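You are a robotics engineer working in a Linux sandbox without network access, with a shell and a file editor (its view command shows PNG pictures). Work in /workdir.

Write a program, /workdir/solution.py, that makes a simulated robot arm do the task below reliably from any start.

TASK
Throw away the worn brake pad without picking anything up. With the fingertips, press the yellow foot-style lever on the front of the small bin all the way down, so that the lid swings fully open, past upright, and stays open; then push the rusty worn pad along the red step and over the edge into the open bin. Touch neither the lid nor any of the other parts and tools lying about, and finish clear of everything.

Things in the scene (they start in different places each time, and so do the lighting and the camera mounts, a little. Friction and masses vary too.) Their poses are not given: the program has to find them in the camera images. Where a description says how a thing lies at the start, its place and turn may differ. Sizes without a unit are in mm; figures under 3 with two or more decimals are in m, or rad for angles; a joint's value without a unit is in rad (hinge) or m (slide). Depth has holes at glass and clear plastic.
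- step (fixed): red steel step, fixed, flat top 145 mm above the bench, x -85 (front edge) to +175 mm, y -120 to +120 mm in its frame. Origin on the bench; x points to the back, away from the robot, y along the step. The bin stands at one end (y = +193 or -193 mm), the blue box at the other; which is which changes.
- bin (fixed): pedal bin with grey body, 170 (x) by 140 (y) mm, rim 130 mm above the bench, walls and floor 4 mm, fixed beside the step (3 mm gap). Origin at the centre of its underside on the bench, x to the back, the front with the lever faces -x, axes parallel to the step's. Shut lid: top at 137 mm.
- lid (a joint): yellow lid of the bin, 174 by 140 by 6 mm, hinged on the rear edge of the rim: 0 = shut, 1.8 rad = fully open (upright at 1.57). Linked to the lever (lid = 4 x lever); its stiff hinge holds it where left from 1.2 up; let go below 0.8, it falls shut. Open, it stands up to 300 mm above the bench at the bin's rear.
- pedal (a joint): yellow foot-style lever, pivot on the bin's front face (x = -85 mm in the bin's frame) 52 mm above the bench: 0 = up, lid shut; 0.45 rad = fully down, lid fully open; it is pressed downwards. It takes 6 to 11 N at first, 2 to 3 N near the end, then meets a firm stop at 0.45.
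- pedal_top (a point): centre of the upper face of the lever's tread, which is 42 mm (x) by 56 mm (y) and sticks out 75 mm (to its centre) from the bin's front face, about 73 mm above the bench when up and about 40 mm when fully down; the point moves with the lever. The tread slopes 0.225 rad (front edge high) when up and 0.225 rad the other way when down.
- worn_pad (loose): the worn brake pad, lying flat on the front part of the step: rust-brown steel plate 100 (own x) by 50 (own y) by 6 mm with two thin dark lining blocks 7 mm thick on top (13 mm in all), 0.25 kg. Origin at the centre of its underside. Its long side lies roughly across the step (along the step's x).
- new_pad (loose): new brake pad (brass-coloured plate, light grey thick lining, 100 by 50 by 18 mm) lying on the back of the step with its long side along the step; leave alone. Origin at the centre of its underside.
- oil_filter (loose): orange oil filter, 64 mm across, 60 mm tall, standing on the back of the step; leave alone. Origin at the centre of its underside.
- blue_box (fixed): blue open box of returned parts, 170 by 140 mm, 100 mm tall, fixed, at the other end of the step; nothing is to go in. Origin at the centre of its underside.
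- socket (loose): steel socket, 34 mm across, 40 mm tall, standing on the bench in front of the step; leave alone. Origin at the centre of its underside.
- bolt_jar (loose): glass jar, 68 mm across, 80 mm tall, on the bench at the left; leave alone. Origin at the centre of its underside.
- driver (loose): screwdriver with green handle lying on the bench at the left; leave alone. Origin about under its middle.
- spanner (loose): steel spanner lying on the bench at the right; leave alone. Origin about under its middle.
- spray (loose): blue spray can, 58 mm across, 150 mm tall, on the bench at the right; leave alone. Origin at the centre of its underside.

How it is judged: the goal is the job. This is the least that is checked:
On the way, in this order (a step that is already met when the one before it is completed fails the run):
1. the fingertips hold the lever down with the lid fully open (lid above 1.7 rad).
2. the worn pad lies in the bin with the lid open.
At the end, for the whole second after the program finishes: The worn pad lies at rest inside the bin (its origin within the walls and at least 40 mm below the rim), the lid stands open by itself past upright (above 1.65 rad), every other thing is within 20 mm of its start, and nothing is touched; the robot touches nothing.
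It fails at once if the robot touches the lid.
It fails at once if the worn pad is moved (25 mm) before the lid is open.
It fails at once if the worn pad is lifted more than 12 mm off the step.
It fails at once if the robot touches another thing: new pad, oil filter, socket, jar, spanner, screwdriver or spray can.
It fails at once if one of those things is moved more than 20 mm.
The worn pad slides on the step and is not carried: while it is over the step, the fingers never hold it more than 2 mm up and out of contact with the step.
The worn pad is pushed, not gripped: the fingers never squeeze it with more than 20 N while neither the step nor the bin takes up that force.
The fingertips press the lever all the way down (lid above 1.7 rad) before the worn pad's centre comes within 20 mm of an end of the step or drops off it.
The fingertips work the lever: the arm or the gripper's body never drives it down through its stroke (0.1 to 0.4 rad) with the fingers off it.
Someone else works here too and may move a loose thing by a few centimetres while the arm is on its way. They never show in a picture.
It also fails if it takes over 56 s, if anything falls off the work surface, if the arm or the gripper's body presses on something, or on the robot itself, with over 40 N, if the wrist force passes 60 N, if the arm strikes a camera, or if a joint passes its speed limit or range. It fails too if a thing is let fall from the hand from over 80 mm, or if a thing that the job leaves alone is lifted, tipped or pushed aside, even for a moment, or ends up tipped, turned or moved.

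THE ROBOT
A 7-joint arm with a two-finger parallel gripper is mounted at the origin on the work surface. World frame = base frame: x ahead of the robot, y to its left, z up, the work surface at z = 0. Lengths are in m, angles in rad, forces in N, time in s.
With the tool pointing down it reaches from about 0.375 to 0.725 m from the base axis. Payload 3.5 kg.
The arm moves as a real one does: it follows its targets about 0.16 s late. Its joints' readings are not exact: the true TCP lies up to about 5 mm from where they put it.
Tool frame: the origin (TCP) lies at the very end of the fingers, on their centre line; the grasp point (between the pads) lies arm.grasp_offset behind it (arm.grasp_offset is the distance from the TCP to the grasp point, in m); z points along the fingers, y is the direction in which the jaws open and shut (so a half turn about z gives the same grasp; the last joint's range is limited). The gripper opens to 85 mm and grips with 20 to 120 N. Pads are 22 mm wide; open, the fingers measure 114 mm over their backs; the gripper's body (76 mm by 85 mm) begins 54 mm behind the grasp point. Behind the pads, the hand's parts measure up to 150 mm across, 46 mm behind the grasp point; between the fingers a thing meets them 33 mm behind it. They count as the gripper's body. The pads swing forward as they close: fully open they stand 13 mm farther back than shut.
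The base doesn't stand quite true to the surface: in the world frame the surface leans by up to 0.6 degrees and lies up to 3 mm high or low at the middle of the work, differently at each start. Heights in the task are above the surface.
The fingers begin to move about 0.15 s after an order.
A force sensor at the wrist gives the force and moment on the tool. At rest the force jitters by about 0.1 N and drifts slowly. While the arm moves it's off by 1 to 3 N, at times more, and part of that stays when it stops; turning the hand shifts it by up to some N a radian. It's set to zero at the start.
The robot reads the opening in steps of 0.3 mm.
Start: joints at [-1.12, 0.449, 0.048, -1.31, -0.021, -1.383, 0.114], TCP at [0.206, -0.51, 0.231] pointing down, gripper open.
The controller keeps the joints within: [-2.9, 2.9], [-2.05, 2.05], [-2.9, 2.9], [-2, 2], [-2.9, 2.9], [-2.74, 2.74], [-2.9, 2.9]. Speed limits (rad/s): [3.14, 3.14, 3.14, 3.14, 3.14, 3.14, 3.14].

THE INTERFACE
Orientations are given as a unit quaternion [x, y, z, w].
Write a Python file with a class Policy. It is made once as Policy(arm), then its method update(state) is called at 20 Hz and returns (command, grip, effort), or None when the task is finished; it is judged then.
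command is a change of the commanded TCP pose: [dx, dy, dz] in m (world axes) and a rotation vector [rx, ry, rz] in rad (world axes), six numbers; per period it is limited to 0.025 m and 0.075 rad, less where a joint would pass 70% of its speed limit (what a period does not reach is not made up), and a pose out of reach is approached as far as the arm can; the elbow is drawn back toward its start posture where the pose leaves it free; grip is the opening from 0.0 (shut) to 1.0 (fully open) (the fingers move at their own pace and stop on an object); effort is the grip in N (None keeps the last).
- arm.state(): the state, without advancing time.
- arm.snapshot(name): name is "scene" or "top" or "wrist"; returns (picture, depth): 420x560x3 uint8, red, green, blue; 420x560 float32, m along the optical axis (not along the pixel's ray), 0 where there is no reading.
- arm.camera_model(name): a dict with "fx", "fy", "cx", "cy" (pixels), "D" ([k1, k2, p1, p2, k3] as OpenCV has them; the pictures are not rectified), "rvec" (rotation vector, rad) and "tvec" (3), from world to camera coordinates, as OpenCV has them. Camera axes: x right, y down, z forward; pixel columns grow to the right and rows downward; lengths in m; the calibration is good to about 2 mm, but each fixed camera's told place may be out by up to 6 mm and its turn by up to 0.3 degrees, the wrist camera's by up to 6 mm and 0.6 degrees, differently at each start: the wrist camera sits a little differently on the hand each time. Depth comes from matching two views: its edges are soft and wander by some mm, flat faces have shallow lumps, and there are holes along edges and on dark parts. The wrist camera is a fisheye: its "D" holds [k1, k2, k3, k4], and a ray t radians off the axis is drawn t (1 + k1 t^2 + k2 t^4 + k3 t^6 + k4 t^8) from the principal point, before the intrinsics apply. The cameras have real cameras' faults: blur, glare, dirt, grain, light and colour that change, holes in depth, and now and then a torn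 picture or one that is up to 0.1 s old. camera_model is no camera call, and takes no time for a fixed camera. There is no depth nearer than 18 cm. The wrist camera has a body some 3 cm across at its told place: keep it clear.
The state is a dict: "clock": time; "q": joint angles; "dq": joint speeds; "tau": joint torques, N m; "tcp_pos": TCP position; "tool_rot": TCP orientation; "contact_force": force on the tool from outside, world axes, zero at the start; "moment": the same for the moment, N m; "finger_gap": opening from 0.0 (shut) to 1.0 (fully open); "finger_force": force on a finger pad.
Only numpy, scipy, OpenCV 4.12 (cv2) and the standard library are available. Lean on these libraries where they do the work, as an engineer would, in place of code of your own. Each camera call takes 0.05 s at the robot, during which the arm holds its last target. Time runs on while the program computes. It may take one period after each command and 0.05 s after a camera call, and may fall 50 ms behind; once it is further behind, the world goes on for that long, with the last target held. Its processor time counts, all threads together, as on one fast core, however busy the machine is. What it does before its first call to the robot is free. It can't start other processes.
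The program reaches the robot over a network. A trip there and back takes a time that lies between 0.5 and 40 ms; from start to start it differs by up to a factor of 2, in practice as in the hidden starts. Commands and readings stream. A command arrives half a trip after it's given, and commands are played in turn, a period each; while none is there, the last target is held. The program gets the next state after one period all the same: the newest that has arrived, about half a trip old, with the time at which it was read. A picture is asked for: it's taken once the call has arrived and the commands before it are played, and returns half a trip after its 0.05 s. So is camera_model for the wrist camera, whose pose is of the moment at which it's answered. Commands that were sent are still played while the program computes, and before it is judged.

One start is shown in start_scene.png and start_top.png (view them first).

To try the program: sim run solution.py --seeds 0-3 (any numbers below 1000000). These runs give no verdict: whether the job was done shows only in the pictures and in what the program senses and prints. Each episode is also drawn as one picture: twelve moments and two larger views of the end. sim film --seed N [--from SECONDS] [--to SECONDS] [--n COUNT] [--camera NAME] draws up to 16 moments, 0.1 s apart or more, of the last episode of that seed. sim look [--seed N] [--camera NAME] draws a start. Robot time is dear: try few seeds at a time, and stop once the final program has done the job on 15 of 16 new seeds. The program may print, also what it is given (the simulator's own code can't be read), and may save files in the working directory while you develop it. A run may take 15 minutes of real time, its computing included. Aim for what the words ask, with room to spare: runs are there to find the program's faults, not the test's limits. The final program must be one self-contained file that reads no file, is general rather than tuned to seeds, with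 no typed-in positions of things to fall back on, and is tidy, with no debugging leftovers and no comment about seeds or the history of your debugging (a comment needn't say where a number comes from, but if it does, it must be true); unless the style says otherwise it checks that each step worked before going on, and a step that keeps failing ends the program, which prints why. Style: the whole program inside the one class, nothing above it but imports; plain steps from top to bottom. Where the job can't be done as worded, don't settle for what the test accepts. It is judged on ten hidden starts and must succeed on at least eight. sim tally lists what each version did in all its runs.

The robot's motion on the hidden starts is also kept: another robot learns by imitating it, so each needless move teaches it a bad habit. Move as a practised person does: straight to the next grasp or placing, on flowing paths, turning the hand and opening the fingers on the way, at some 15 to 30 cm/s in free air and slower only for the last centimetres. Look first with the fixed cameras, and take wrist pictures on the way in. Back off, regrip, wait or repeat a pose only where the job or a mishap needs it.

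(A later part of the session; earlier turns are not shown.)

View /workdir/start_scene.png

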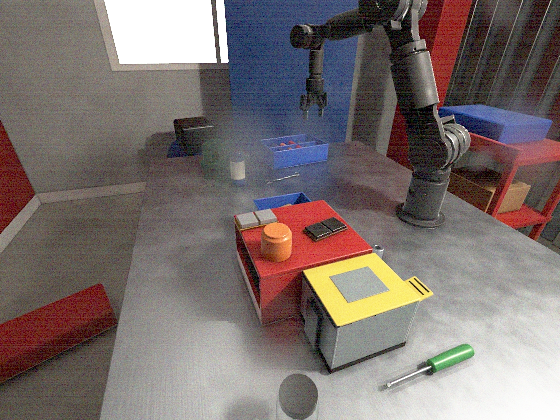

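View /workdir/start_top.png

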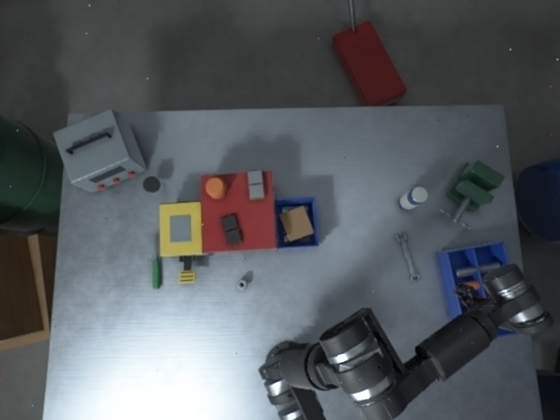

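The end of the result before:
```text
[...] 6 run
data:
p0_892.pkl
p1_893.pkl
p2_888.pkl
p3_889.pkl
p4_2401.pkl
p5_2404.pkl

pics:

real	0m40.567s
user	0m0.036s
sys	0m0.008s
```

```bash
cd /workdir; cat > v.py <<'E'
import pickle,glob,cv2,numpy as np
fs=sorted(glob.glob('data/p*.pkl'))
rows=[];r2=[]
for f in fs:
    d=pickle.load(open(f,'rb'))
    im,de=d['top'][0]
    c=(slice(130,330),slice(120,400))
    dd=cv2.applyColorMap(np.clip((de-1.05)/0.3*255,0,255).astype(np.uint8),cv2.COLORMAP_JET)
    rows.append(cv2.resize(im[c][...,::-1],None,fx=2.3,fy=2.3,interpolation=cv2.INTER_CUBIC))
    r2.append(cv2.resize(dd[c],None,fx=2.3,fy=2.3,interpolation=cv2.INTER_NEAREST))
g=lambda r:np.vstack([np.hstack(r[:3]),np.hstack(r[3:6])])
cv2.imwrite('a.png',g(rows));cv2.imwrite('b.png',g(r2))
ds=[pickle.load(open(f,'rb')) for f in fs]
cv2.imwrite('c.png',g([d['scene'][0][0][...,::-1] for d in ds]))
d=ds[0]
cm=lambda de,a,b:cv2.applyColorMap(np.clip((de-a)/(b-a)*255,0,255).astype(np.uint8),cv2.COLORMAP_JET)
cv2.imwrite('d.png',np.vstack([np.hstack([d['wrist'][0][0][...,::-1],cm(d['wrist'][0][1],0,.6)]),np.hstack([d['scene'][0][0][...,::-1],cm(d['scene'][0][1],0.3,1.3)])]))
E
python3 v.py
```

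View /workdir/a.png

View /workdir/b.png

View /workdir/c.png

View /workdir/d.png

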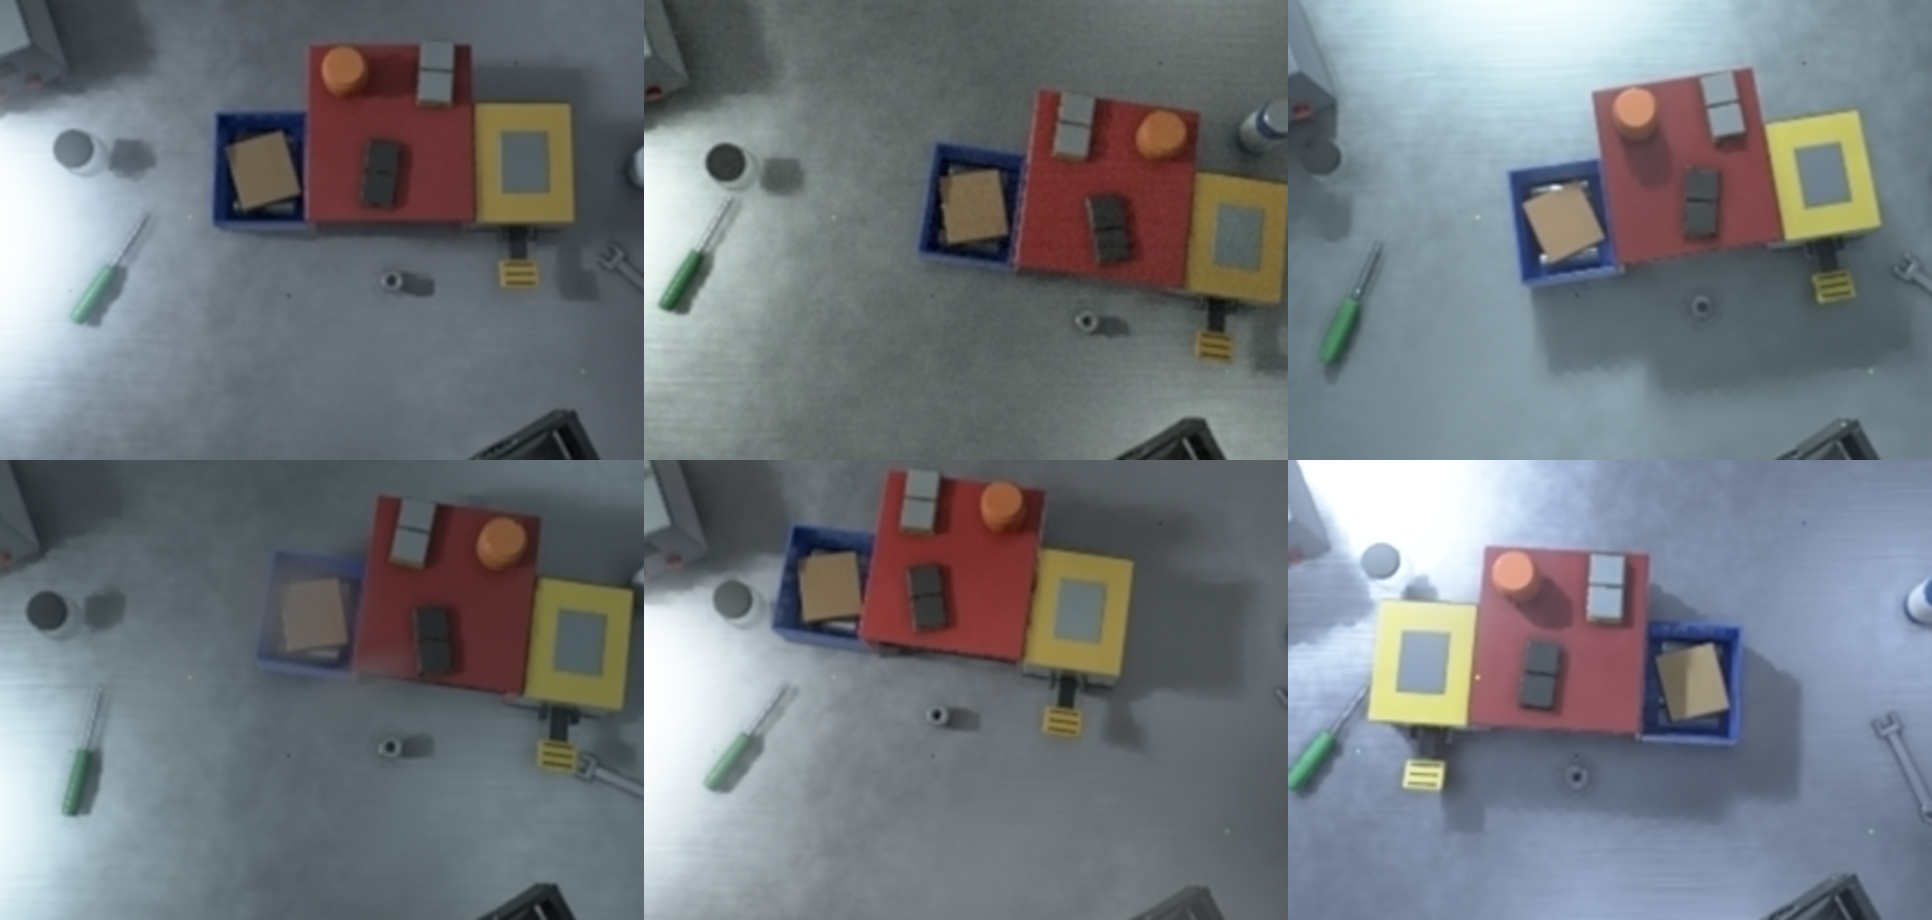

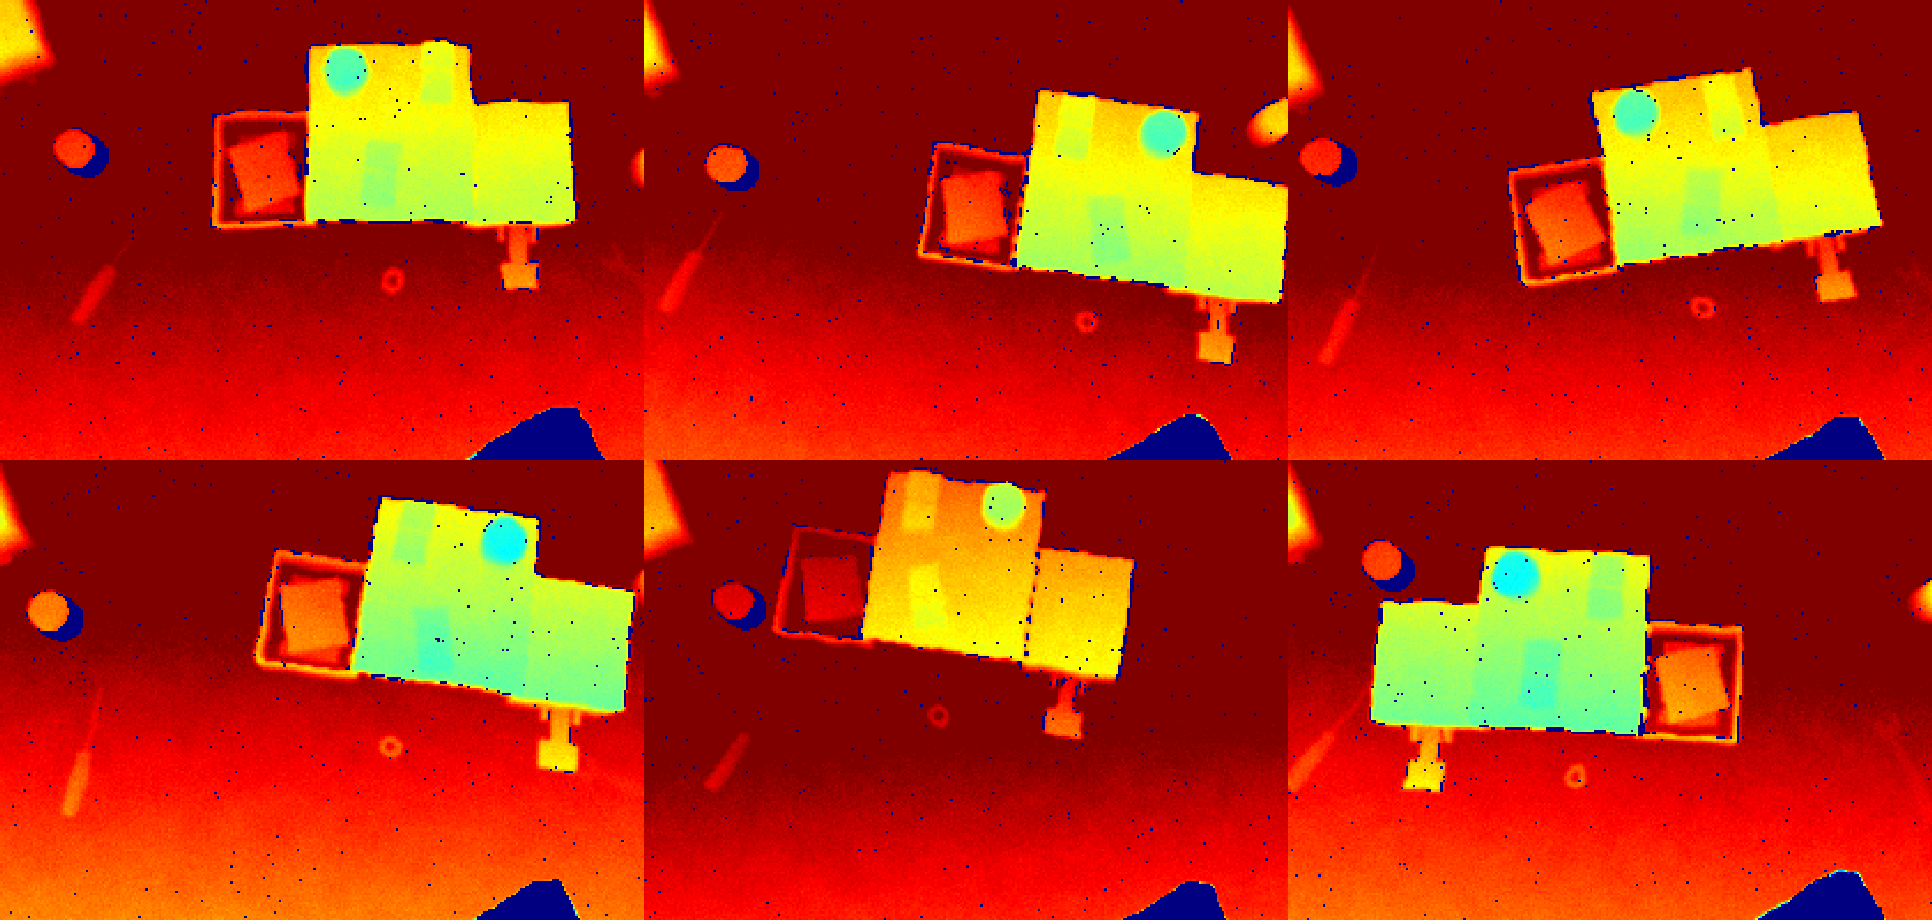

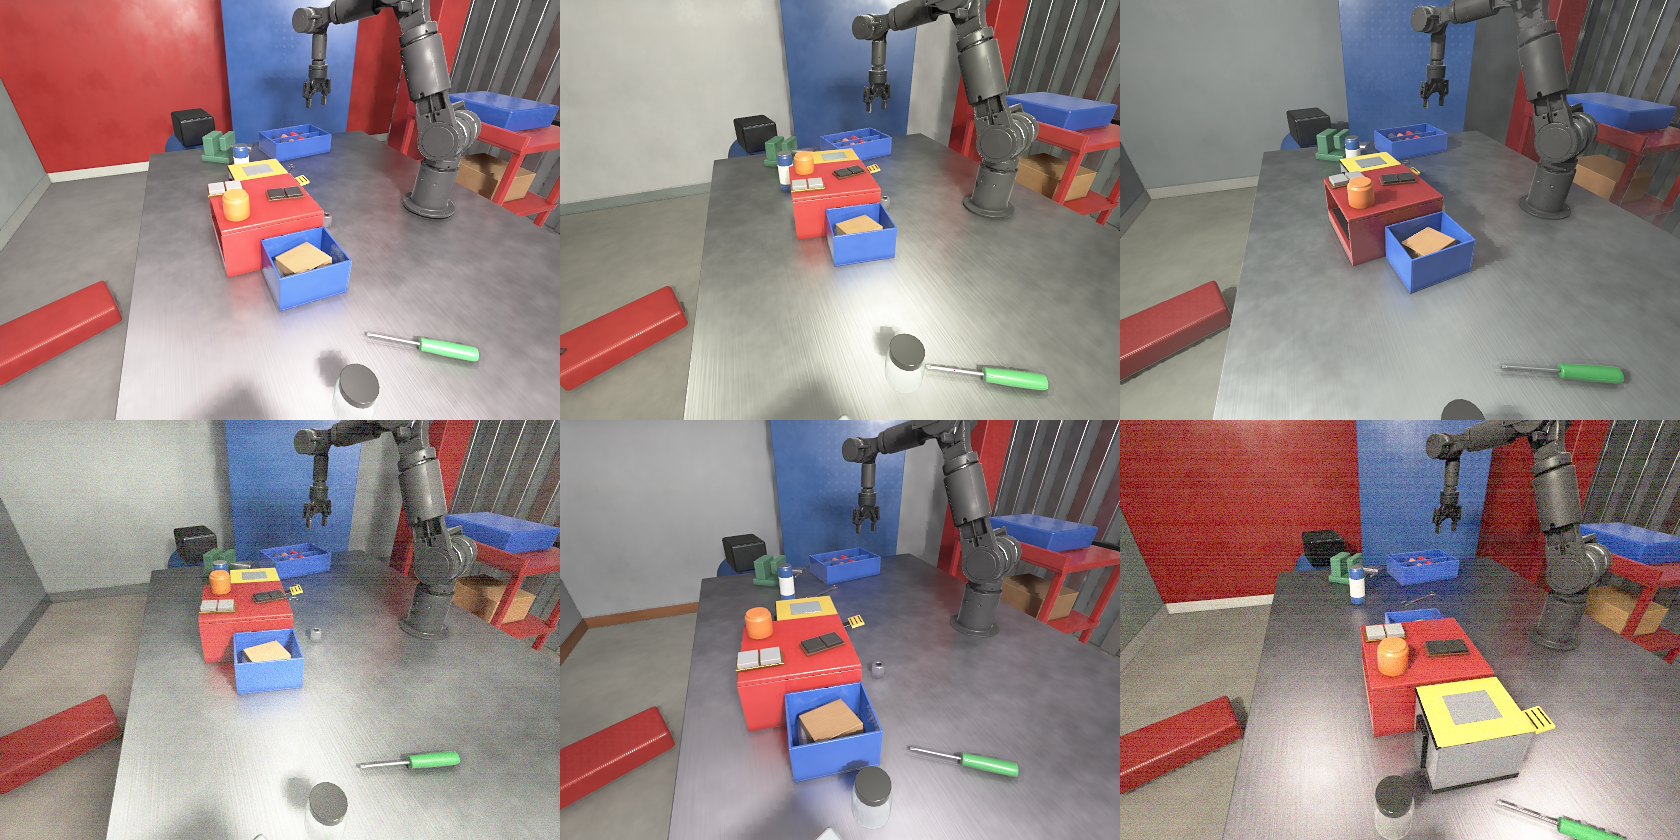

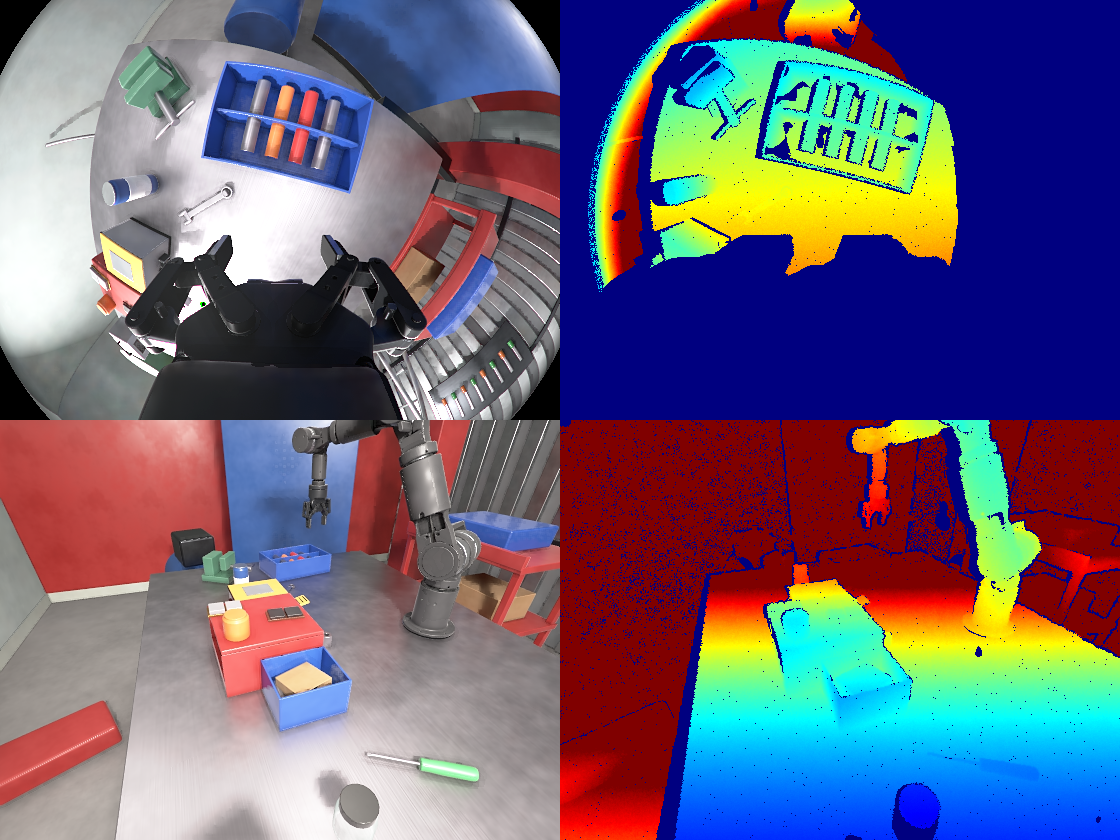

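```bash
cd /workdir; cat > g.py <<'E'
import pickle,glob,cv2,numpy as np
from scipy.spatial.transform import Rotation as Ro
np.set_printoptions(precision=4,suppress=True)
for f in sorted(glob.glob('data/p*.pkl')):
    d=pickle.load(open(f,'rb'))
    st=d['state'];m=d['wrist_m'];R=Ro.from_rotvec(m['rvec']).as_matrix();c=-R.T@m['tvec']
    T=Ro.from_quat(st['tool_rot']).as_matrix()
    print('cam in tool',T.T@(c-st['tcp_pos']),'axis',T.T@R[2],T.T@R[0])
    for n in ['top','scene']:
        m=d[n+'_m'];R=Ro.from_rotvec(m['rvec']).as_matrix();c=-R.T@m['tvec']
        im,de=d[n][0]
        K=np.array([[m['fx'],0,m['cx']],[0,m['fy'],m['cy']],[0,0,1]])
        uv=np.mgrid[:420,:560][::-1].reshape(2,-1).T.astype(np.float32)
        r=cv2.undistortPoints(uv[:,None],K,m['D']).reshape(420,560,2);r=np.dstack([r,np.ones((420,560))])
        P=(r*de[...,None])@R+c
        hsv=cv2.cvtColor(cv2.GaussianBlur(im,(3,3),0),cv2.COLOR_RGB2HSV).astype(int);h,s,v=hsv.transpose(2,0,1)
        ws=(de>0)&(P[...,0]>.25)&(P[...,0]<.85)&(abs(P[...,1])<.5)
        b=ws&(abs(P[...,2])<.015);co=np.linalg.lstsq(np.c_[P[b][:,:2]-[.55,0],np.ones(b.sum())],P[b][:,2],rcond=None)[0]
        y=ws&(h>18)&(h<36)&(s>80);z=P[...,2]
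        red=ws&((h<8)|(h>170))&(s>90)&(abs(z-.145)<.012)
        lid=y&(abs(z-.137)<.012);ped=y&(abs(z-.073)<.015)
        print('  ',n,c,'bench',co,'red',np.median(P[red],0),P[red][:,2].std().round(4),'lid',P[lid].mean(0),'ped',P[ped].mean(0),ped.sum(),np.median(hsv[red],0),np.median(hsv[lid],0))
E
python3 g.py
```

```text
cam in tool [ 0.0706  0.0044 -0.1429] axis [-0.2777  0.0002  0.9607] [-0.0002  1.     -0.0003]
   top [0.3187 0.0083 1.3518] bench [ 0.0094 -0.0006  0.002 ] red [ 0.5798 -0.0134  0.1468] 0.0029 lid [ 0.5532 -0.201   0.1388] ped [ 0.4067 -0.2035  0.0717] 135 [179. 134. 103.] [ 23. 122. 128.]
   scene [0.7519 0.667  0.5387] bench [ 0.0104  0.0012 -0.0021] red [0.583  0.0578 0.143 ] 0.0027 lid [ 0.5639 -0.1945  0.134 ] ped [0.533  0.149  0.0725] 557 [  1. 147. 248.] [ 27. 115. 255.]
cam in tool [ 0.0706  0.0044 -0.1429] axis [-0.2779  0.0002  0.9606] [-0.0003  1.     -0.0003]
   top [0.3157 0.0188 1.3567] bench [0.0032 0.0072 0.002 ] red [ 0.5213 -0.1429  0.1459] 0.003 lid [ 0.4654 -0.3288  0.1363] ped [ 0.4162 -0.1341  0.0738] 328 [  1. 153. 109.] [ 22. 134. 122.]
   scene [0.7565 0.6816 0.5393] bench [-0.0002  0.01   -0.0063] red [ 0.5199 -0.0862  0.1369] 0.0021 lid [ 0.4828 -0.2882  0.1296] ped [ 0.4041 -0.0751  0.0676] 89 [  2. 156. 231.] [ 22. 133. 243.]
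cam in tool [ 0.0706  0.0044 -0.1429] axis [-0.2777  0.0002  0.9607] [-0.0003  1.     -0.0003]
   top [0.318  0.0124 1.3524] bench [-0.0104  0.0028 -0.003 ] red [ 0.5236 -0.0327  0.1418] 0.0028 lid [ 0.5405 -0.2261  0.1328] ped [ 0.3914 -0.2498  0.0712] 125 [178. 104. 126.] [ 30. 110. 187.]
   scene [0.7462 0.6544 0.5109] bench [-0.0088  0.0007 -0.0026] red [0.5572 0.0193 0.1418] 0.0026 lid [ 0.5575 -0.238   0.1329] ped [ 0.3812 -0.2596  0.0715] 24 [  1. 145. 177.] [ 27. 129. 244.]
cam in tool [ 0.0706  0.0044 -0.1429] axis [-0.2777  0.0002  0.9607] [-0.0003  1.     -0.0003]
   top [ 0.3255 -0.006   1.3316] bench [-0.0005  0.0065  0.0035] red [ 0.6006 -0.1329  0.1476] 0.0029 lid [ 0.5382 -0.3004  0.1378] ped [ 0.3824 -0.2778  0.0747] 124 [179. 129.  87.] [ 28. 118. 120.]
   scene [0.7388 0.6747 0.5563] bench [-0.0049  0.0088  0.004 ] red [ 0.5976 -0.0523  0.1472] 0.0038 lid [ 0.5353 -0.3055  0.138 ] ped [ 0.4472 -0.1702  0.0739] 111 [  2. 146. 215.] [ 26. 128. 247.]
cam in tool [ 0.0706  0.0044 -0.1429] axis [-0.2777  0.0002  0.9607] [-0.0003  1.     -0.0003]
   top [0.3173 0.0018 1.3561] bench [-0.0064  0.0009 -0.0043] red [0.6471 0.0978 0.1398] 0.0031 lid [ 0.59   -0.0781  0.1318] ped [ 0.4665 -0.0136  0.0693] 172 [  1. 155. 122.] [ 24. 129. 143.]
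   scene [0.7571 0.6944 0.5376] bench [-0.0101 -0.0026  0.0074] red [0.6592 0.1718 0.1505] 0.0043 lid [ 0.5952 -0.0816  0.1436] ped [ 0.4353 -0.0581  0.0781] 119 [  1. 164. 231.] [ 23. 141. 241.]
cam in tool [ 0.0706  0.0044 -0.1429] axis [-0.2777  0.0002  0.9607] [-0.0003  1.     -0.0003]
   top [0.3188 0.0114 1.3397] bench [-0.0027  0.0093  0.0004] red [0.4836 0.0998 0.146 ] 0.0026 lid [0.4553 0.3203 0.1397] ped [0.3495 0.3336 0.0773] 9 [175. 101. 145.] [ 30.  91. 225.]
   scene [0.7453 0.6602 0.542 ] bench [-0.0034  0.0049  0.0038] red [0.5355 0.2029 0.1492] 0.003 lid [0.5166 0.3435 0.1421] ped [0.3566 0.345  0.0781] 469 [  2. 163. 219.] [ 29. 117. 254.]
```

```bash
cd /workdir; cat > solution.py <<'E'
import cv2
import numpy as np
from scipy.interpolate import BSpline
from scipy.spatial.transform import Rotation


class Policy:
    """Opens the pedal bin with the fingertips, then pushes the worn pad into it."""

    DT = 0.05
    STEP_TOP, STEP_FRONT, STEP_BACK, STEP_END = 0.145, -0.085, 0.175, 0.120
    BIN_Y, LID_TOP = 0.193, 0.137
    TREAD_X, TREAD_UP, TREAD_DOWN = -0.160, 0.073, 0.040
    PAD_LENGTH, PAD_WIDTH, PAD_TOP = 0.100, 0.050, 0.013
    FAST, ACCELERATION, TURN_RATE = 0.28, 0.6, 1.2

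    def __init__(self, arm):
        self.arm = arm
        self.rays = {}
        self.grip = 1.0
        self.speed = 0.0
        self.script = self.job()

    def update(self, state):
        self.state = state
        try:
            return next(self.script, None)
        except RuntimeError as reason:
            print("Stopped:", reason)
            return None

    def job(self):
        self.target = np.array(self.state["tcp_pos"])
        self.attitude = Rotation.from_quat(self.state["tool_rot"])
        self.yaw = self.attitude.as_euler("xyz")[2]
        self.calibrate()
        self.survey()
        yield from self.go_to_lever()
        yield from self.press_lever()
        yield from self.go_behind_pad()
        yield from self.push_pad()

    def survey(self):
        points, rays, eye, red, yellow, _ = self.look("top")
        reach = np.hypot(points[..., 0], points[..., 1])
        bench = points[(points[..., 0] > 0.25) & (reach < 0.8) & (abs(points[..., 2]) < 0.03)][::7]
        for tolerance in (0.012, 0.006, 0.006):
            basis = np.c_[bench[:, :2], np.ones(len(bench))]
            self.bench = np.linalg.lstsq(basis, bench[:, 2], rcond=None)[0]
            bench = bench[abs(basis @ self.bench - bench[:, 2]) < tolerance]
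        height = points[..., 2] - points[..., :2] @ self.bench[:2] - self.bench[2]
        step = self.rectangle((red > 0.1) & (red > yellow) & (abs(height - self.STEP_TOP) < 0.012), rays, eye, self.STEP_TOP)
        lid = self.rectangle((yellow > 0.08) & (yellow > red) & (abs(height - self.LID_TOP) < 0.012), rays, eye, self.LID_TOP)
        tread = self.rectangle((yellow > 0.05) & (yellow > red) & (abs(height - self.TREAD_UP) < 0.02)
                               & (abs(np.linalg.norm(points[..., :2] - lid[0], axis=2) - 0.16) < 0.04), rays, eye, self.TREAD_UP)
        seen = np.array([step[0], lid[0], tread[0]])
        self.side = np.sign(lid[0][1] - step[0][1])
        model = np.array([[0.045, 0], [-0.002, self.side * self.BIN_Y], [self.TREAD_X, self.side * self.BIN_Y]])
        a, b = (model - model.mean(0)) @ [1, 1j], (seen - seen.mean(0)) @ [1, 1j]
        self.heading = np.angle(np.vdot(a, b))
        self.axes = Rotation.from_euler("z", self.heading).as_matrix()[:2, :2]
        self.origin = seen.mean(0) - self.axes @ model.mean(0)
        print("survey", self.origin, self.heading, self.side, step[1], lid[1], tread[1], (self.origin + model @ self.axes.T - seen).ravel())
        self.pad = self.find_pad("top")
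        print("pad", self.pad)

    def calibrate(self):
        self.cameras = {name: self.arm.camera_model(name) for name in ("top", "wrist")}
        self.mounts = {}
        pixels = np.mgrid[:420, :560][::-1].reshape(2, -1).T.astype(np.float32)[:, None]
        for name, m in self.cameras.items():
            K = np.array([[m["fx"], 0, m["cx"]], [0, m["fy"], m["cy"]], [0, 0, 1]])
            undistort = cv2.fisheye.undistortPoints if name == "wrist" else cv2.undistortPoints
            flat = undistort(pixels, K, np.asarray(m["D"], float)).reshape(420, 560, 2)
            self.rays[name] = np.dstack([flat, np.ones((420, 560), np.float32)])
            turn = Rotation.from_rotvec(m["rvec"]).inv()
            self.mounts[name] = turn, -turn.apply(m["tvec"])
        turn, eye = self.mounts["wrist"]
        self.mounts["wrist"] = self.attitude.inv() * turn, self.attitude.inv().apply(eye - self.target)
        turn, eye = self.mounts["wrist"]
        rays = self.rays["wrist"] @ turn.as_matrix().T
        self.past_hand = (eye[0] * rays[..., 2] - eye[2] * rays[..., 0] > 0.02 * rays[..., 2]) & (rays[..., 2] > 0) & (abs(self.rays["wrist"]).max(2) < 5)

    def look(self, name):
        picture, depth = self.arm.snapshot(name)
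        turn, eye = self.mounts[name]
        if name == "wrist":
            state = self.arm.state()
            tool = Rotation.from_quat(state["tool_rot"])
            turn, eye = tool * turn, state["tcp_pos"] + tool.apply(eye)
        rays = cv2.transform(self.rays[name], turn.as_matrix())
        points = rays * np.where(depth > 0, depth, np.nan)[..., None] + eye.astype(np.float32)
        r, g, b = cv2.split(cv2.GaussianBlur(picture.astype(np.float32), (3, 3), 0))
        total = r + g + b + 15
        return points, rays, eye, (r - g) / total, (g - b) / total, r

    def on_level(self, rays, eye, height):
        normal = np.r_[-self.bench[:2], 1]
        return eye[:2] + rays[..., :2] * ((self.bench[2] + height - normal @ eye) / (rays @ normal))[..., None]

    def rectangle(self, mask, rays, eye, height):
        mask = cv2.morphologyEx(mask.astype(np.uint8), cv2.MORPH_CLOSE, np.ones((5, 5), np.uint8))
        mask = cv2.morphologyEx(mask, cv2.MORPH_OPEN, np.ones((3, 3), np.uint8))
        outlines, _ = cv2.findContours(mask, cv2.RETR_EXTERNAL, cv2.CHAIN_APPROX_NONE)
        u, v = max(outlines, key=cv2.contourArea)[:, 0].T
        centre, size, angle = cv2.minAreaRect(self.on_level(rays[v, u], eye, height).astype(np.float32))
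        return np.array(centre), np.sort(size), np.radians(angle + 90 * (size[0] < size[1]))

    def find_pad(self, name):
        points, rays, eye, red, yellow, bright = self.look(name)
        x, y = np.moveaxis((self.on_level(rays, eye, self.STEP_TOP + 0.01) - self.origin) @ self.axes, 2, 0)
        area = (x > self.STEP_FRONT + 0.005) & (x < 0.09) & (abs(y) < self.STEP_END - 0.01)
        if name == "wrist":
            area &= self.past_hand
        paint = area & (red > 0.15)
        dark = area & (red < 0.5 * np.median(red[paint])) & (bright < 0.8 * np.median(bright[paint]))
        centre, size, angle = self.rectangle(dark, rays, eye, self.STEP_TOP + 0.01)
        print("  pad size", size)
        return np.r_[(centre - self.origin) @ self.axes, (angle - self.heading + np.pi / 2) % np.pi - np.pi / 2]

    def place(self, x, y, height):
        xy = self.origin + self.axes @ (x, y)
        return np.r_[xy, self.bench @ np.r_[xy, 1] + height]

    def send(self, position, yaw):
        attitude = Rotation.from_euler("xyz", (np.pi, 0, yaw))
        command = np.r_[position - self.target, (attitude * self.attitude.inv()).as_rotvec()]
        self.target, self.attitude, self.yaw = position, attitude, yaw
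        return command, self.grip, 40.0

    def move(self, guides, yaw=None, speed=FAST, end_speed=0.0, until=None):
        guides = np.array([self.target, *guides])
        degree = min(2, len(guides) - 1)
        knots = np.r_[[0] * degree, np.linspace(0, 1, len(guides) - degree + 1), [1] * degree]
        path = BSpline(knots, guides, degree)(np.linspace(0, 1, 200))
        along = np.r_[0, np.cumsum(np.linalg.norm(np.diff(path, axis=0), axis=1))]
        start_yaw, turn = self.yaw, 0.0 if yaw is None else yaw - self.yaw
        speed = min(speed, self.TURN_RATE * along[-1] / (1.5 * abs(turn) + 1e-9))
        done = 0.0
        while done < along[-1]:
            if until and until():
                self.speed = 0.0
                return True
            braking = np.sqrt(end_speed ** 2 + 2 * self.ACCELERATION * (along[-1] - done)) - self.ACCELERATION * self.DT / 2
            self.speed = min(speed, self.speed + self.ACCELERATION * self.DT, max(braking, end_speed, 0.01))
            done = min(done + self.speed * self.DT, along[-1])
            share = done / along[-1]
            position = np.array([np.interp(done, along, axis) for axis in path.T])
            yield self.send(position, start_yaw + turn * share ** 2 * (3 - 2 * share))
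        return False

    def go_to_lever(self):
        self.grip = 0.0
        self.press_at = self.TREAD_X - 0.005, self.side * self.BIN_Y
        goal = self.place(*self.press_at, 0.22)
        (r0, r1), (a0, a1) = np.transpose([(np.hypot(p[0], p[1]), np.arctan2(p[1], p[0])) for p in (self.target, goal)])
        shares = np.linspace(0, 1, 2 + int(abs(a1 - a0) / 0.35))[1:]
        arc = [((r0 + s * (r1 - r0)) * np.cos(a0 + s * (a1 - a0)), (r0 + s * (r1 - r0)) * np.sin(a0 + s * (a1 - a0)), self.target[2] + s * (goal[2] - self.target[2])) for s in shares]
        yield from self.move([*arc, self.place(*self.press_at, 0.15)], self.heading + self.side * np.radians(50), end_speed=0.1)
        self.arm.snapshot("wrist")
        yield from self.move([self.place(*self.press_at, 0.09)], speed=0.12, end_speed=0.04)

    def press_lever(self):
        zero = self.state["contact_force"][2]
        force = lambda: self.state["contact_force"][2] - zero
        yield from self.move([self.place(*self.press_at, 0.055)], speed=0.04, end_speed=0.04, until=lambda: force() > 22)
        hit = yield from self.move([self.place(*self.press_at, 0.025)], speed=0.012, until=lambda: force() > 12)
        print("pressed", hit, self.state["tcp_pos"] - self.place(*self.press_at, 0))

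    def behind(self, gap, height):
        x, y, turn = self.pad
        back = self.side * (self.PAD_WIDTH / 2 + 0.011 + gap)
        return self.place(x + back * np.sin(turn), y - back * np.cos(turn), self.STEP_TOP + height)

    def go_behind_pad(self):
        yaw = lambda: self.heading + self.side * np.pi / 2 + self.pad[2]
        yield from self.move([self.place(*self.press_at, 0.11)], end_speed=self.FAST)
        self.grip = 0.5
        yield from self.move([self.place(*self.press_at, 0.225), self.behind(0.022, 0.085), self.behind(0.022, 0.05)], yaw(), end_speed=0.06)
        self.pad = self.find_pad("wrist")
        print("pad", self.pad)
        yield from self.move([self.behind(0.02, 0.022)], yaw(), speed=0.1, end_speed=0.05)
        print("pad", self.find_pad("wrist"))
        yield from self.move([self.behind(0.02, 0.008)], speed=0.05, end_speed=0.02)
        zero = self.state["contact_force"][2]
        hit = yield from self.move([self.behind(0.02, -0.02)], speed=0.015, until=lambda: self.state["contact_force"][2] - zero > 4)
        self.touch = self.state["tcp_pos"][2] - self.behind(0.02, 0)[2]
        print("touch", hit, self.touch)

    def push_pad(self):
        h = self.touch + 0.004
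        yield from self.move([self.behind(0.02, h), self.behind(0.0, h)], speed=0.06, end_speed=0.06)
        end = self.place(-0.005, self.side * (self.STEP_END - 0.008), self.STEP_TOP + h)
        yield from self.move([end], self.heading + self.side * np.pi / 2, speed=0.1)
        yield from self.move([end + (0, 0, 0.06)])
        for _ in range(6):
            yield self.send(self.target, self.yaw)
        self.arm.snapshot("wrist")
        self.arm.snapshot("top")
E
cat > hook.py <<'E'

import pickle as _pk, time as _t, os as _os
np.set_printoptions(precision=4, suppress=True, linewidth=160)
class _Arm:
    def __init__(s,a,log): s.a=a; s.log=log; s.grasp_offset=a.grasp_offset
    def state(s): return s.a.state()
    def camera_model(s,n):
        m=s.a.camera_model(n); s.log['models'][n]=m; return m
    def snapshot(s,n):
        b=s.a.state(); r=s.a.snapshot(n); s.log['pics'].append((n,r,b,s.a.state())); return r
_P=Policy
class Policy(_P):
    def __init__(s,arm):
        s.log={'models':{},'pics':[],'tr':[]}
        _P.__init__(s,_Arm(arm,s.log))
    def update(s,st):
        t=_t.process_time()
        try: r=_P.update(s,st)
        except Exception:
            import traceback; print(traceback.format_exc()); r=None
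        s.log['tr'].append((st,np.array(s.target),s.yaw,_t.process_time()-t))
        if r is None:
            s.log['vars']={k:v for k,v in s.__dict__.items() if isinstance(v,(float,int,tuple,np.floating)) or (isinstance(v,np.ndarray) and v.size<20)}
            f='/workdir/data/r%d.pkl'%(_t.time()*1000%1e8 if 0 else int(abs(s.log['tr'][0][0]['dq'][0])*1e9))
            _pk.dump(s.log,open(f,'wb')); print(f)
        return r
E
cat solution.py hook.py > dev.py
cat > off.py <<'E'
import pickle,glob,numpy as np,time
from solution import *
np.set_printoptions(precision=4,suppress=True,linewidth=160)
class A:
    def __init__(s,d): s.d=d
    def camera_model(s,n): return s.d[n+'_m']
    def snapshot(s,n): return s.d[n][0]
for f in sorted(glob.glob('data/p*.pkl')):
    d=pickle.load(open(f,'rb'));p=Policy(A(d));t=time.process_time();p.update(d['state']);print(time.process_time()-t, np.hypot(*p.place(*p.press_at,0)[:2]))
E
python3 off.py
```

```text
survey [ 0.5508 -0.0078] 0.03357831044226515 -1.0 [0.2419 0.2529] [0.1374 0.1744] [0.0409 0.0482] [ 0.003   0.0039 -0.0008 -0.0011 -0.0022 -0.0028]
  pad size [0.0488 0.0907]
pad [-0.0214  0.0141 -0.1249]
1.9359275460000003 0.443318370780376
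survey [ 0.492  -0.1365] -0.11766703789091333 -1.0 [0.2417 0.256 ] [0.1347 0.1724] [0.0484 0.0503] [ 0.0025  0.0023  0.0007 -0.0007 -0.0032 -0.0016]
  pad size [0.0495 0.0911]
pad [-0.0186 -0.0049  0.2556]
1.3576140550000009 0.4343571914647507
survey [ 0.5145 -0.0382] 0.16054556263110317 -1.0 [0.2353 0.2494] [0.1416 0.1716] [0.041  0.0518] [ 0.0017  0.0037 -0.0009 -0.0019 -0.0007 -0.0019]
  pad size [0.0458 0.0961]
pad [-0.0133 -0.0111 -0.1937]
0.872284668999999 0.45970463234184555
survey [ 0.5664 -0.1101] -0.13824638714968207 -1.0 [0.2391 0.2551] [0.1399 0.1724] [0.0438 0.0539] [ 0.0023  0.0023  0.0006 -0.0011 -0.0029 -0.0012]
  pad size [0.0512 0.0943]
pad [-0.0306  0.0123  0.131 ]
0.19206276999999972 0.46823525239547453
survey [0.6172 0.1142] -0.12195645994300298 -1.0 [0.2388 0.2562] [0.1385 0.1777] [0.0518 0.0518] [ 0.0022  0.0013  0.0012  0.0003 -0.0034 -0.0016]
  pad size [0.0491 0.0909]
pad [-0.0152  0.0282  0.2959]
0.8363862760000007 0.4337324571427
survey [0.491  0.1368] -0.0733557846242317 1.0 [0.2347 0.2492] [0.1362 0.158 ] [0.0403 0.0471] [ 0.0006 -0.0027  0.0042  0.0022 -0.0048  0.0005]
  pad size [0.0523 0.0968]
pad [-0.0078  0.0244 -0.0676]
2.3654556510000013 0.4822122261627473
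```

```bash
cd /workdir; cat > ov.py <<'E'
import pickle,glob,numpy as np,time,cProfile
from solution import *
class A:
    def __init__(s,d): s.d=d
    def camera_model(s,n): return s.d[n+'_m']
    def snapshot(s,n): return s.d[n][0]
out=[]
def box(p,x0,x1,y0,y1,h): return [p.place(x,y,h) for x,y in((x0,y0),(x1,y0),(x1,y1),(x0,y1))]
for f in sorted(glob.glob('data/p*.pkl')):
    d=pickle.load(open(f,'rb'));p=Policy(A(d));p.update(d['state'])
    m=d['top_m'];K=np.array([[m['fx'],0,m['cx']],[0,m['fy'],m['cy']],[0,0,1]])
    pr=lambda P:cv2.projectPoints(np.array(P),m['rvec'],m['tvec'],K,m['D'])[0][:,0]
    S=4;im=cv2.resize(d['top'][0][0][...,::-1],None,fx=S,fy=S,interpolation=cv2.INTER_CUBIC);y=p.side*.193
    for b in (box(p,-.085,.175,-.12,.12,.145),box(p,-.089,.085,y-.07,y+.07,.137),box(p,-.181,-.139,y-.028,y+.028,.073)):
        cv2.polylines(im,[((pr(b)+.5)*S-.5).round().astype(np.int32)],True,(0,255,0))
    c=(pr([p.place(0,y*.4,.14)])[0]*S).astype(int);out.append(im[c[1]-270:c[1]+270,c[0]-310:c[0]+310])
cv2.imwrite('a.png',np.vstack([np.hstack(out[:3]),np.hstack(out[3:6])]))
p=Policy(A(d));cProfile.run("p.update(d['state'])",sort='tottime')
E
python3 ov.py | tail -n +19 | head -20
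```

View /workdir/a.png

```text
survey [0.49101519 0.13677295] -0.0733557846242317 1.0 [0.23472469 0.24918678] [0.13623102 0.15804097] [0.04032038 0.04708358] [ 0.00057073 -0.00267437  0.00418135  0.00217099 -0.00475209  0.00050338]
  pad size [0.05230282 0.09676786]
pad [-0.00778247  0.02440312 -0.06758829]
         1819 function calls (1800 primitive calls) in 0.490 seconds

   Ordered by: internal time

   ncalls  tottime  percall  cumtime  percall filename:lineno(function)
        1    0.205    0.205    0.276    0.276 solution.py:67(calibrate)
        5    0.164    0.033    0.164    0.033 solution.py:97(on_level)
        1    0.024    0.024    0.024    0.024 {undistortPoints}
       27    0.017    0.001    0.017    0.001 {method 'reduce' of 'numpy.ufunc' objects}
        1    0.016    0.016    0.230    0.230 solution.py:43(survey)
        2    0.013    0.007    0.025    0.012 solution.py:84(look)
        2    0.007    0.003    0.007    0.003 _shape_base_impl.py:676(dstack)
        1    0.006    0.006    0.182    0.182 solution.py:109(find_pad)
        2    0.004    0.002    0.004    0.002 {split}
        2    0.003    0.002    0.003    0.002 {GaussianBlur}
        2    0.003    0.002    0.007    0.004 _linalg.py:2623(norm)
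        2    0.003    0.001    0.003    0.001 {transform}
```

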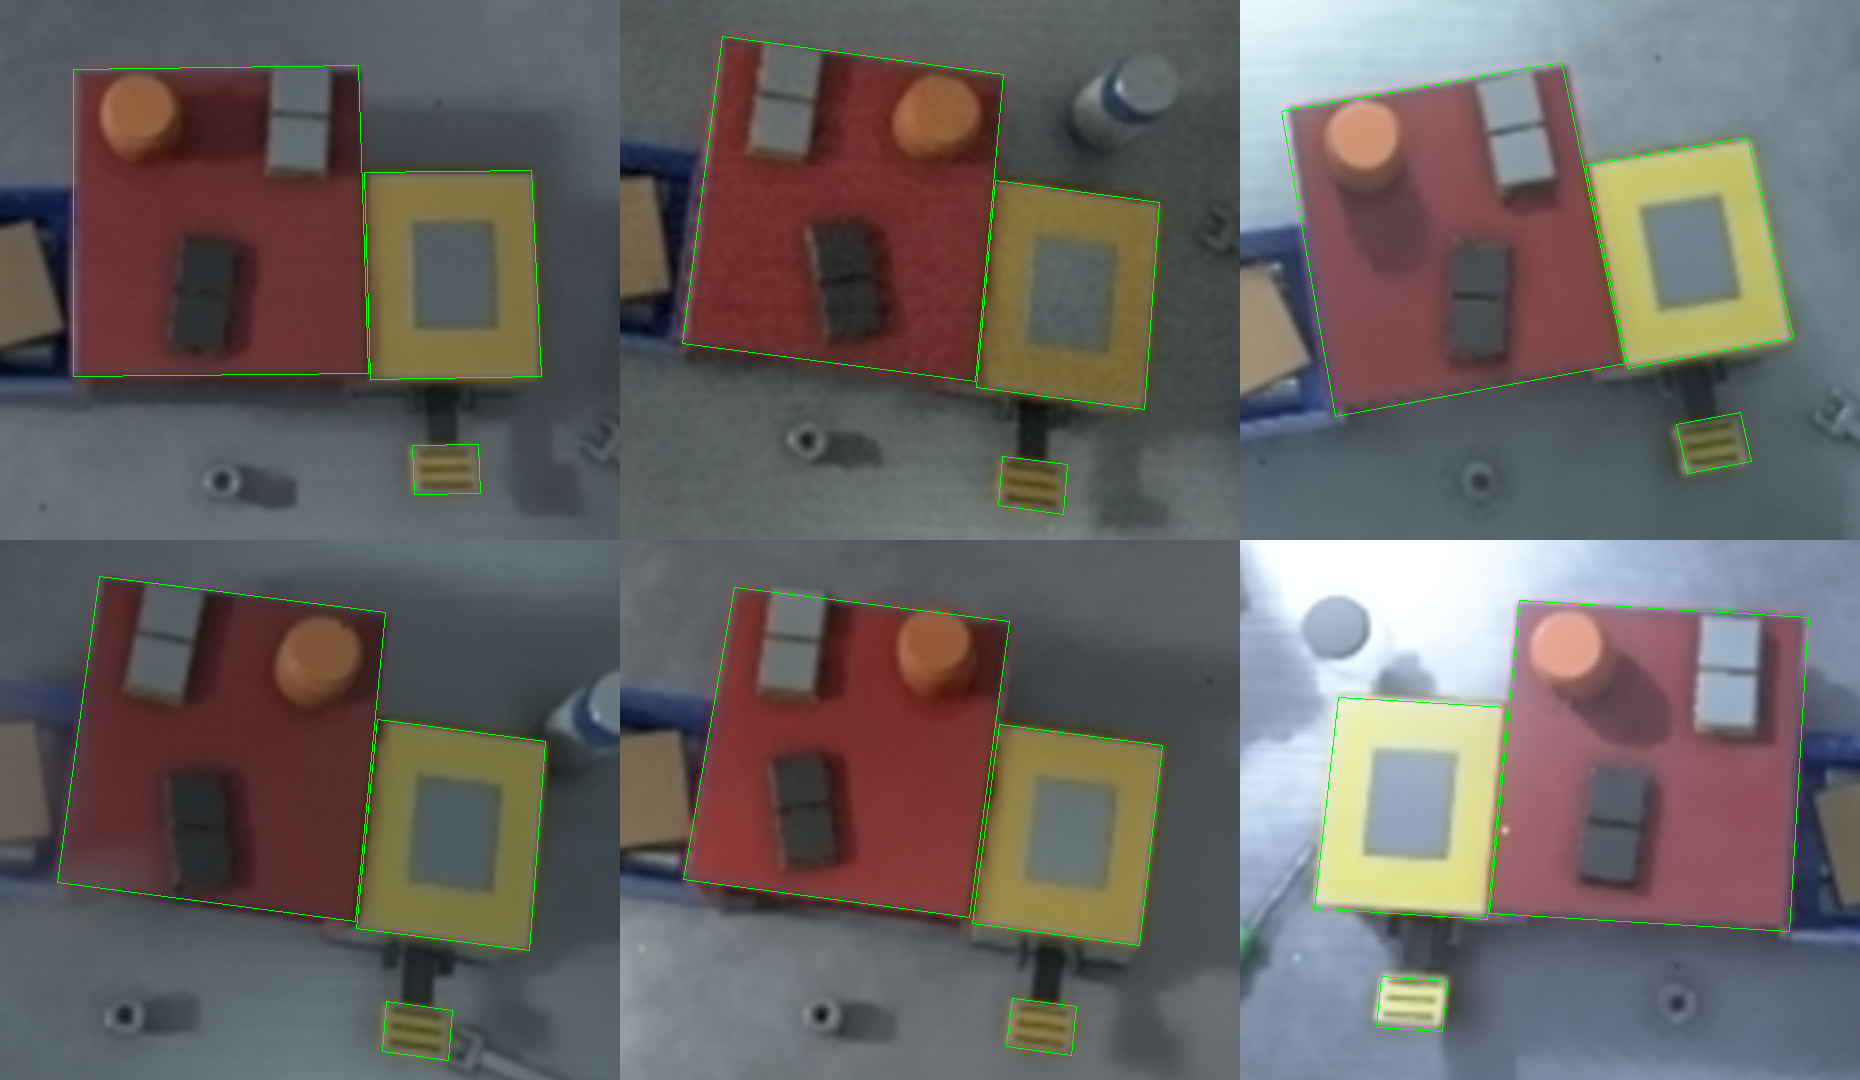

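```bash
cd /workdir; sed -i 's/^        self.arm = arm$/        cv2.setNumThreads(1)\n        self.arm = arm/' solution.py; cat solution.py hook.py > dev.py; time sim run dev.py --seeds 4-5; ls pics data
```

```text
seed 4: ran (13.28 s, 0.6 s of it while the program computed)
  peaks (forces smoothed over 0.04 s; joint_speed as a share of its limit): {'wrist_N': 25.57, 'joint_speed': 0.3}
  printed:
    survey [0.6171 0.1146] -0.1166941158358133 -1.0 [0.239  0.2555] [0.136 0.175] [0.0518 0.0518] [ 0.0029  0.0023 -0.0003 -0.0001 -0.0026 -0.0021]
      pad size [0.0481 0.0907]
    pad [-0.0146  0.0284  0.2422]
    pressed True [-0.0013 -0.001   0.0493]
      pad size [0.048  0.0952]
    pad [-0.0116  0.0266  0.265 ]
      pad size [0.0483 0.0963]
    pad [-0.0125  0.0225  0.2796]
    touch True 0.009982069886029149
    /workdir/data/r1198215.pkl
seed 5: ran (16.02 s, 0.65 s of it while the program computed)
  peaks (forces smoothed over 0.04 s; joint_speed as a share of its limit): {'wrist_N': 19.21, 'joint_speed': 0.44}
  printed:
    survey [0.4909 0.1366] -0.07390419009415274 1.0 [0.2356 0.249 ] [0.1358 0.1579] [0.0403 0.0471] [ 0.0004 -0.0024  0.0043  0.002  -0.0047  0.0004]
      pad size [0.0523 0.0966]
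    pad [-0.0078  0.0244 -0.0564]
    pressed True [-0.0023 -0.0024  0.0395]
      pad size [0.0469 0.0925]
    pad [-0.0029  0.0284 -0.0624]
      pad size [0.0466 0.0916]
    pad [-0.0036  0.0304 -0.0538]
    touch True 9.011796135174888e-05
    /workdir/data/r181907.pkl
seed 4 drawn, picture: /workdir/pics/film_8_4.png
seed 5 drawn, picture: /workdir/pics/film_8_5.png
2 run
data:
p0_892.pkl
p1_893.pkl
p2_888.pkl
p3_889.pkl
p4_2401.pkl
p5_2404.pkl
r1198215.pkl
r181907.pkl

pics:
film_8_4.png
film_8_5.png

real	0m52.356s
user	0m0.058s
sys	0m0.005s
```

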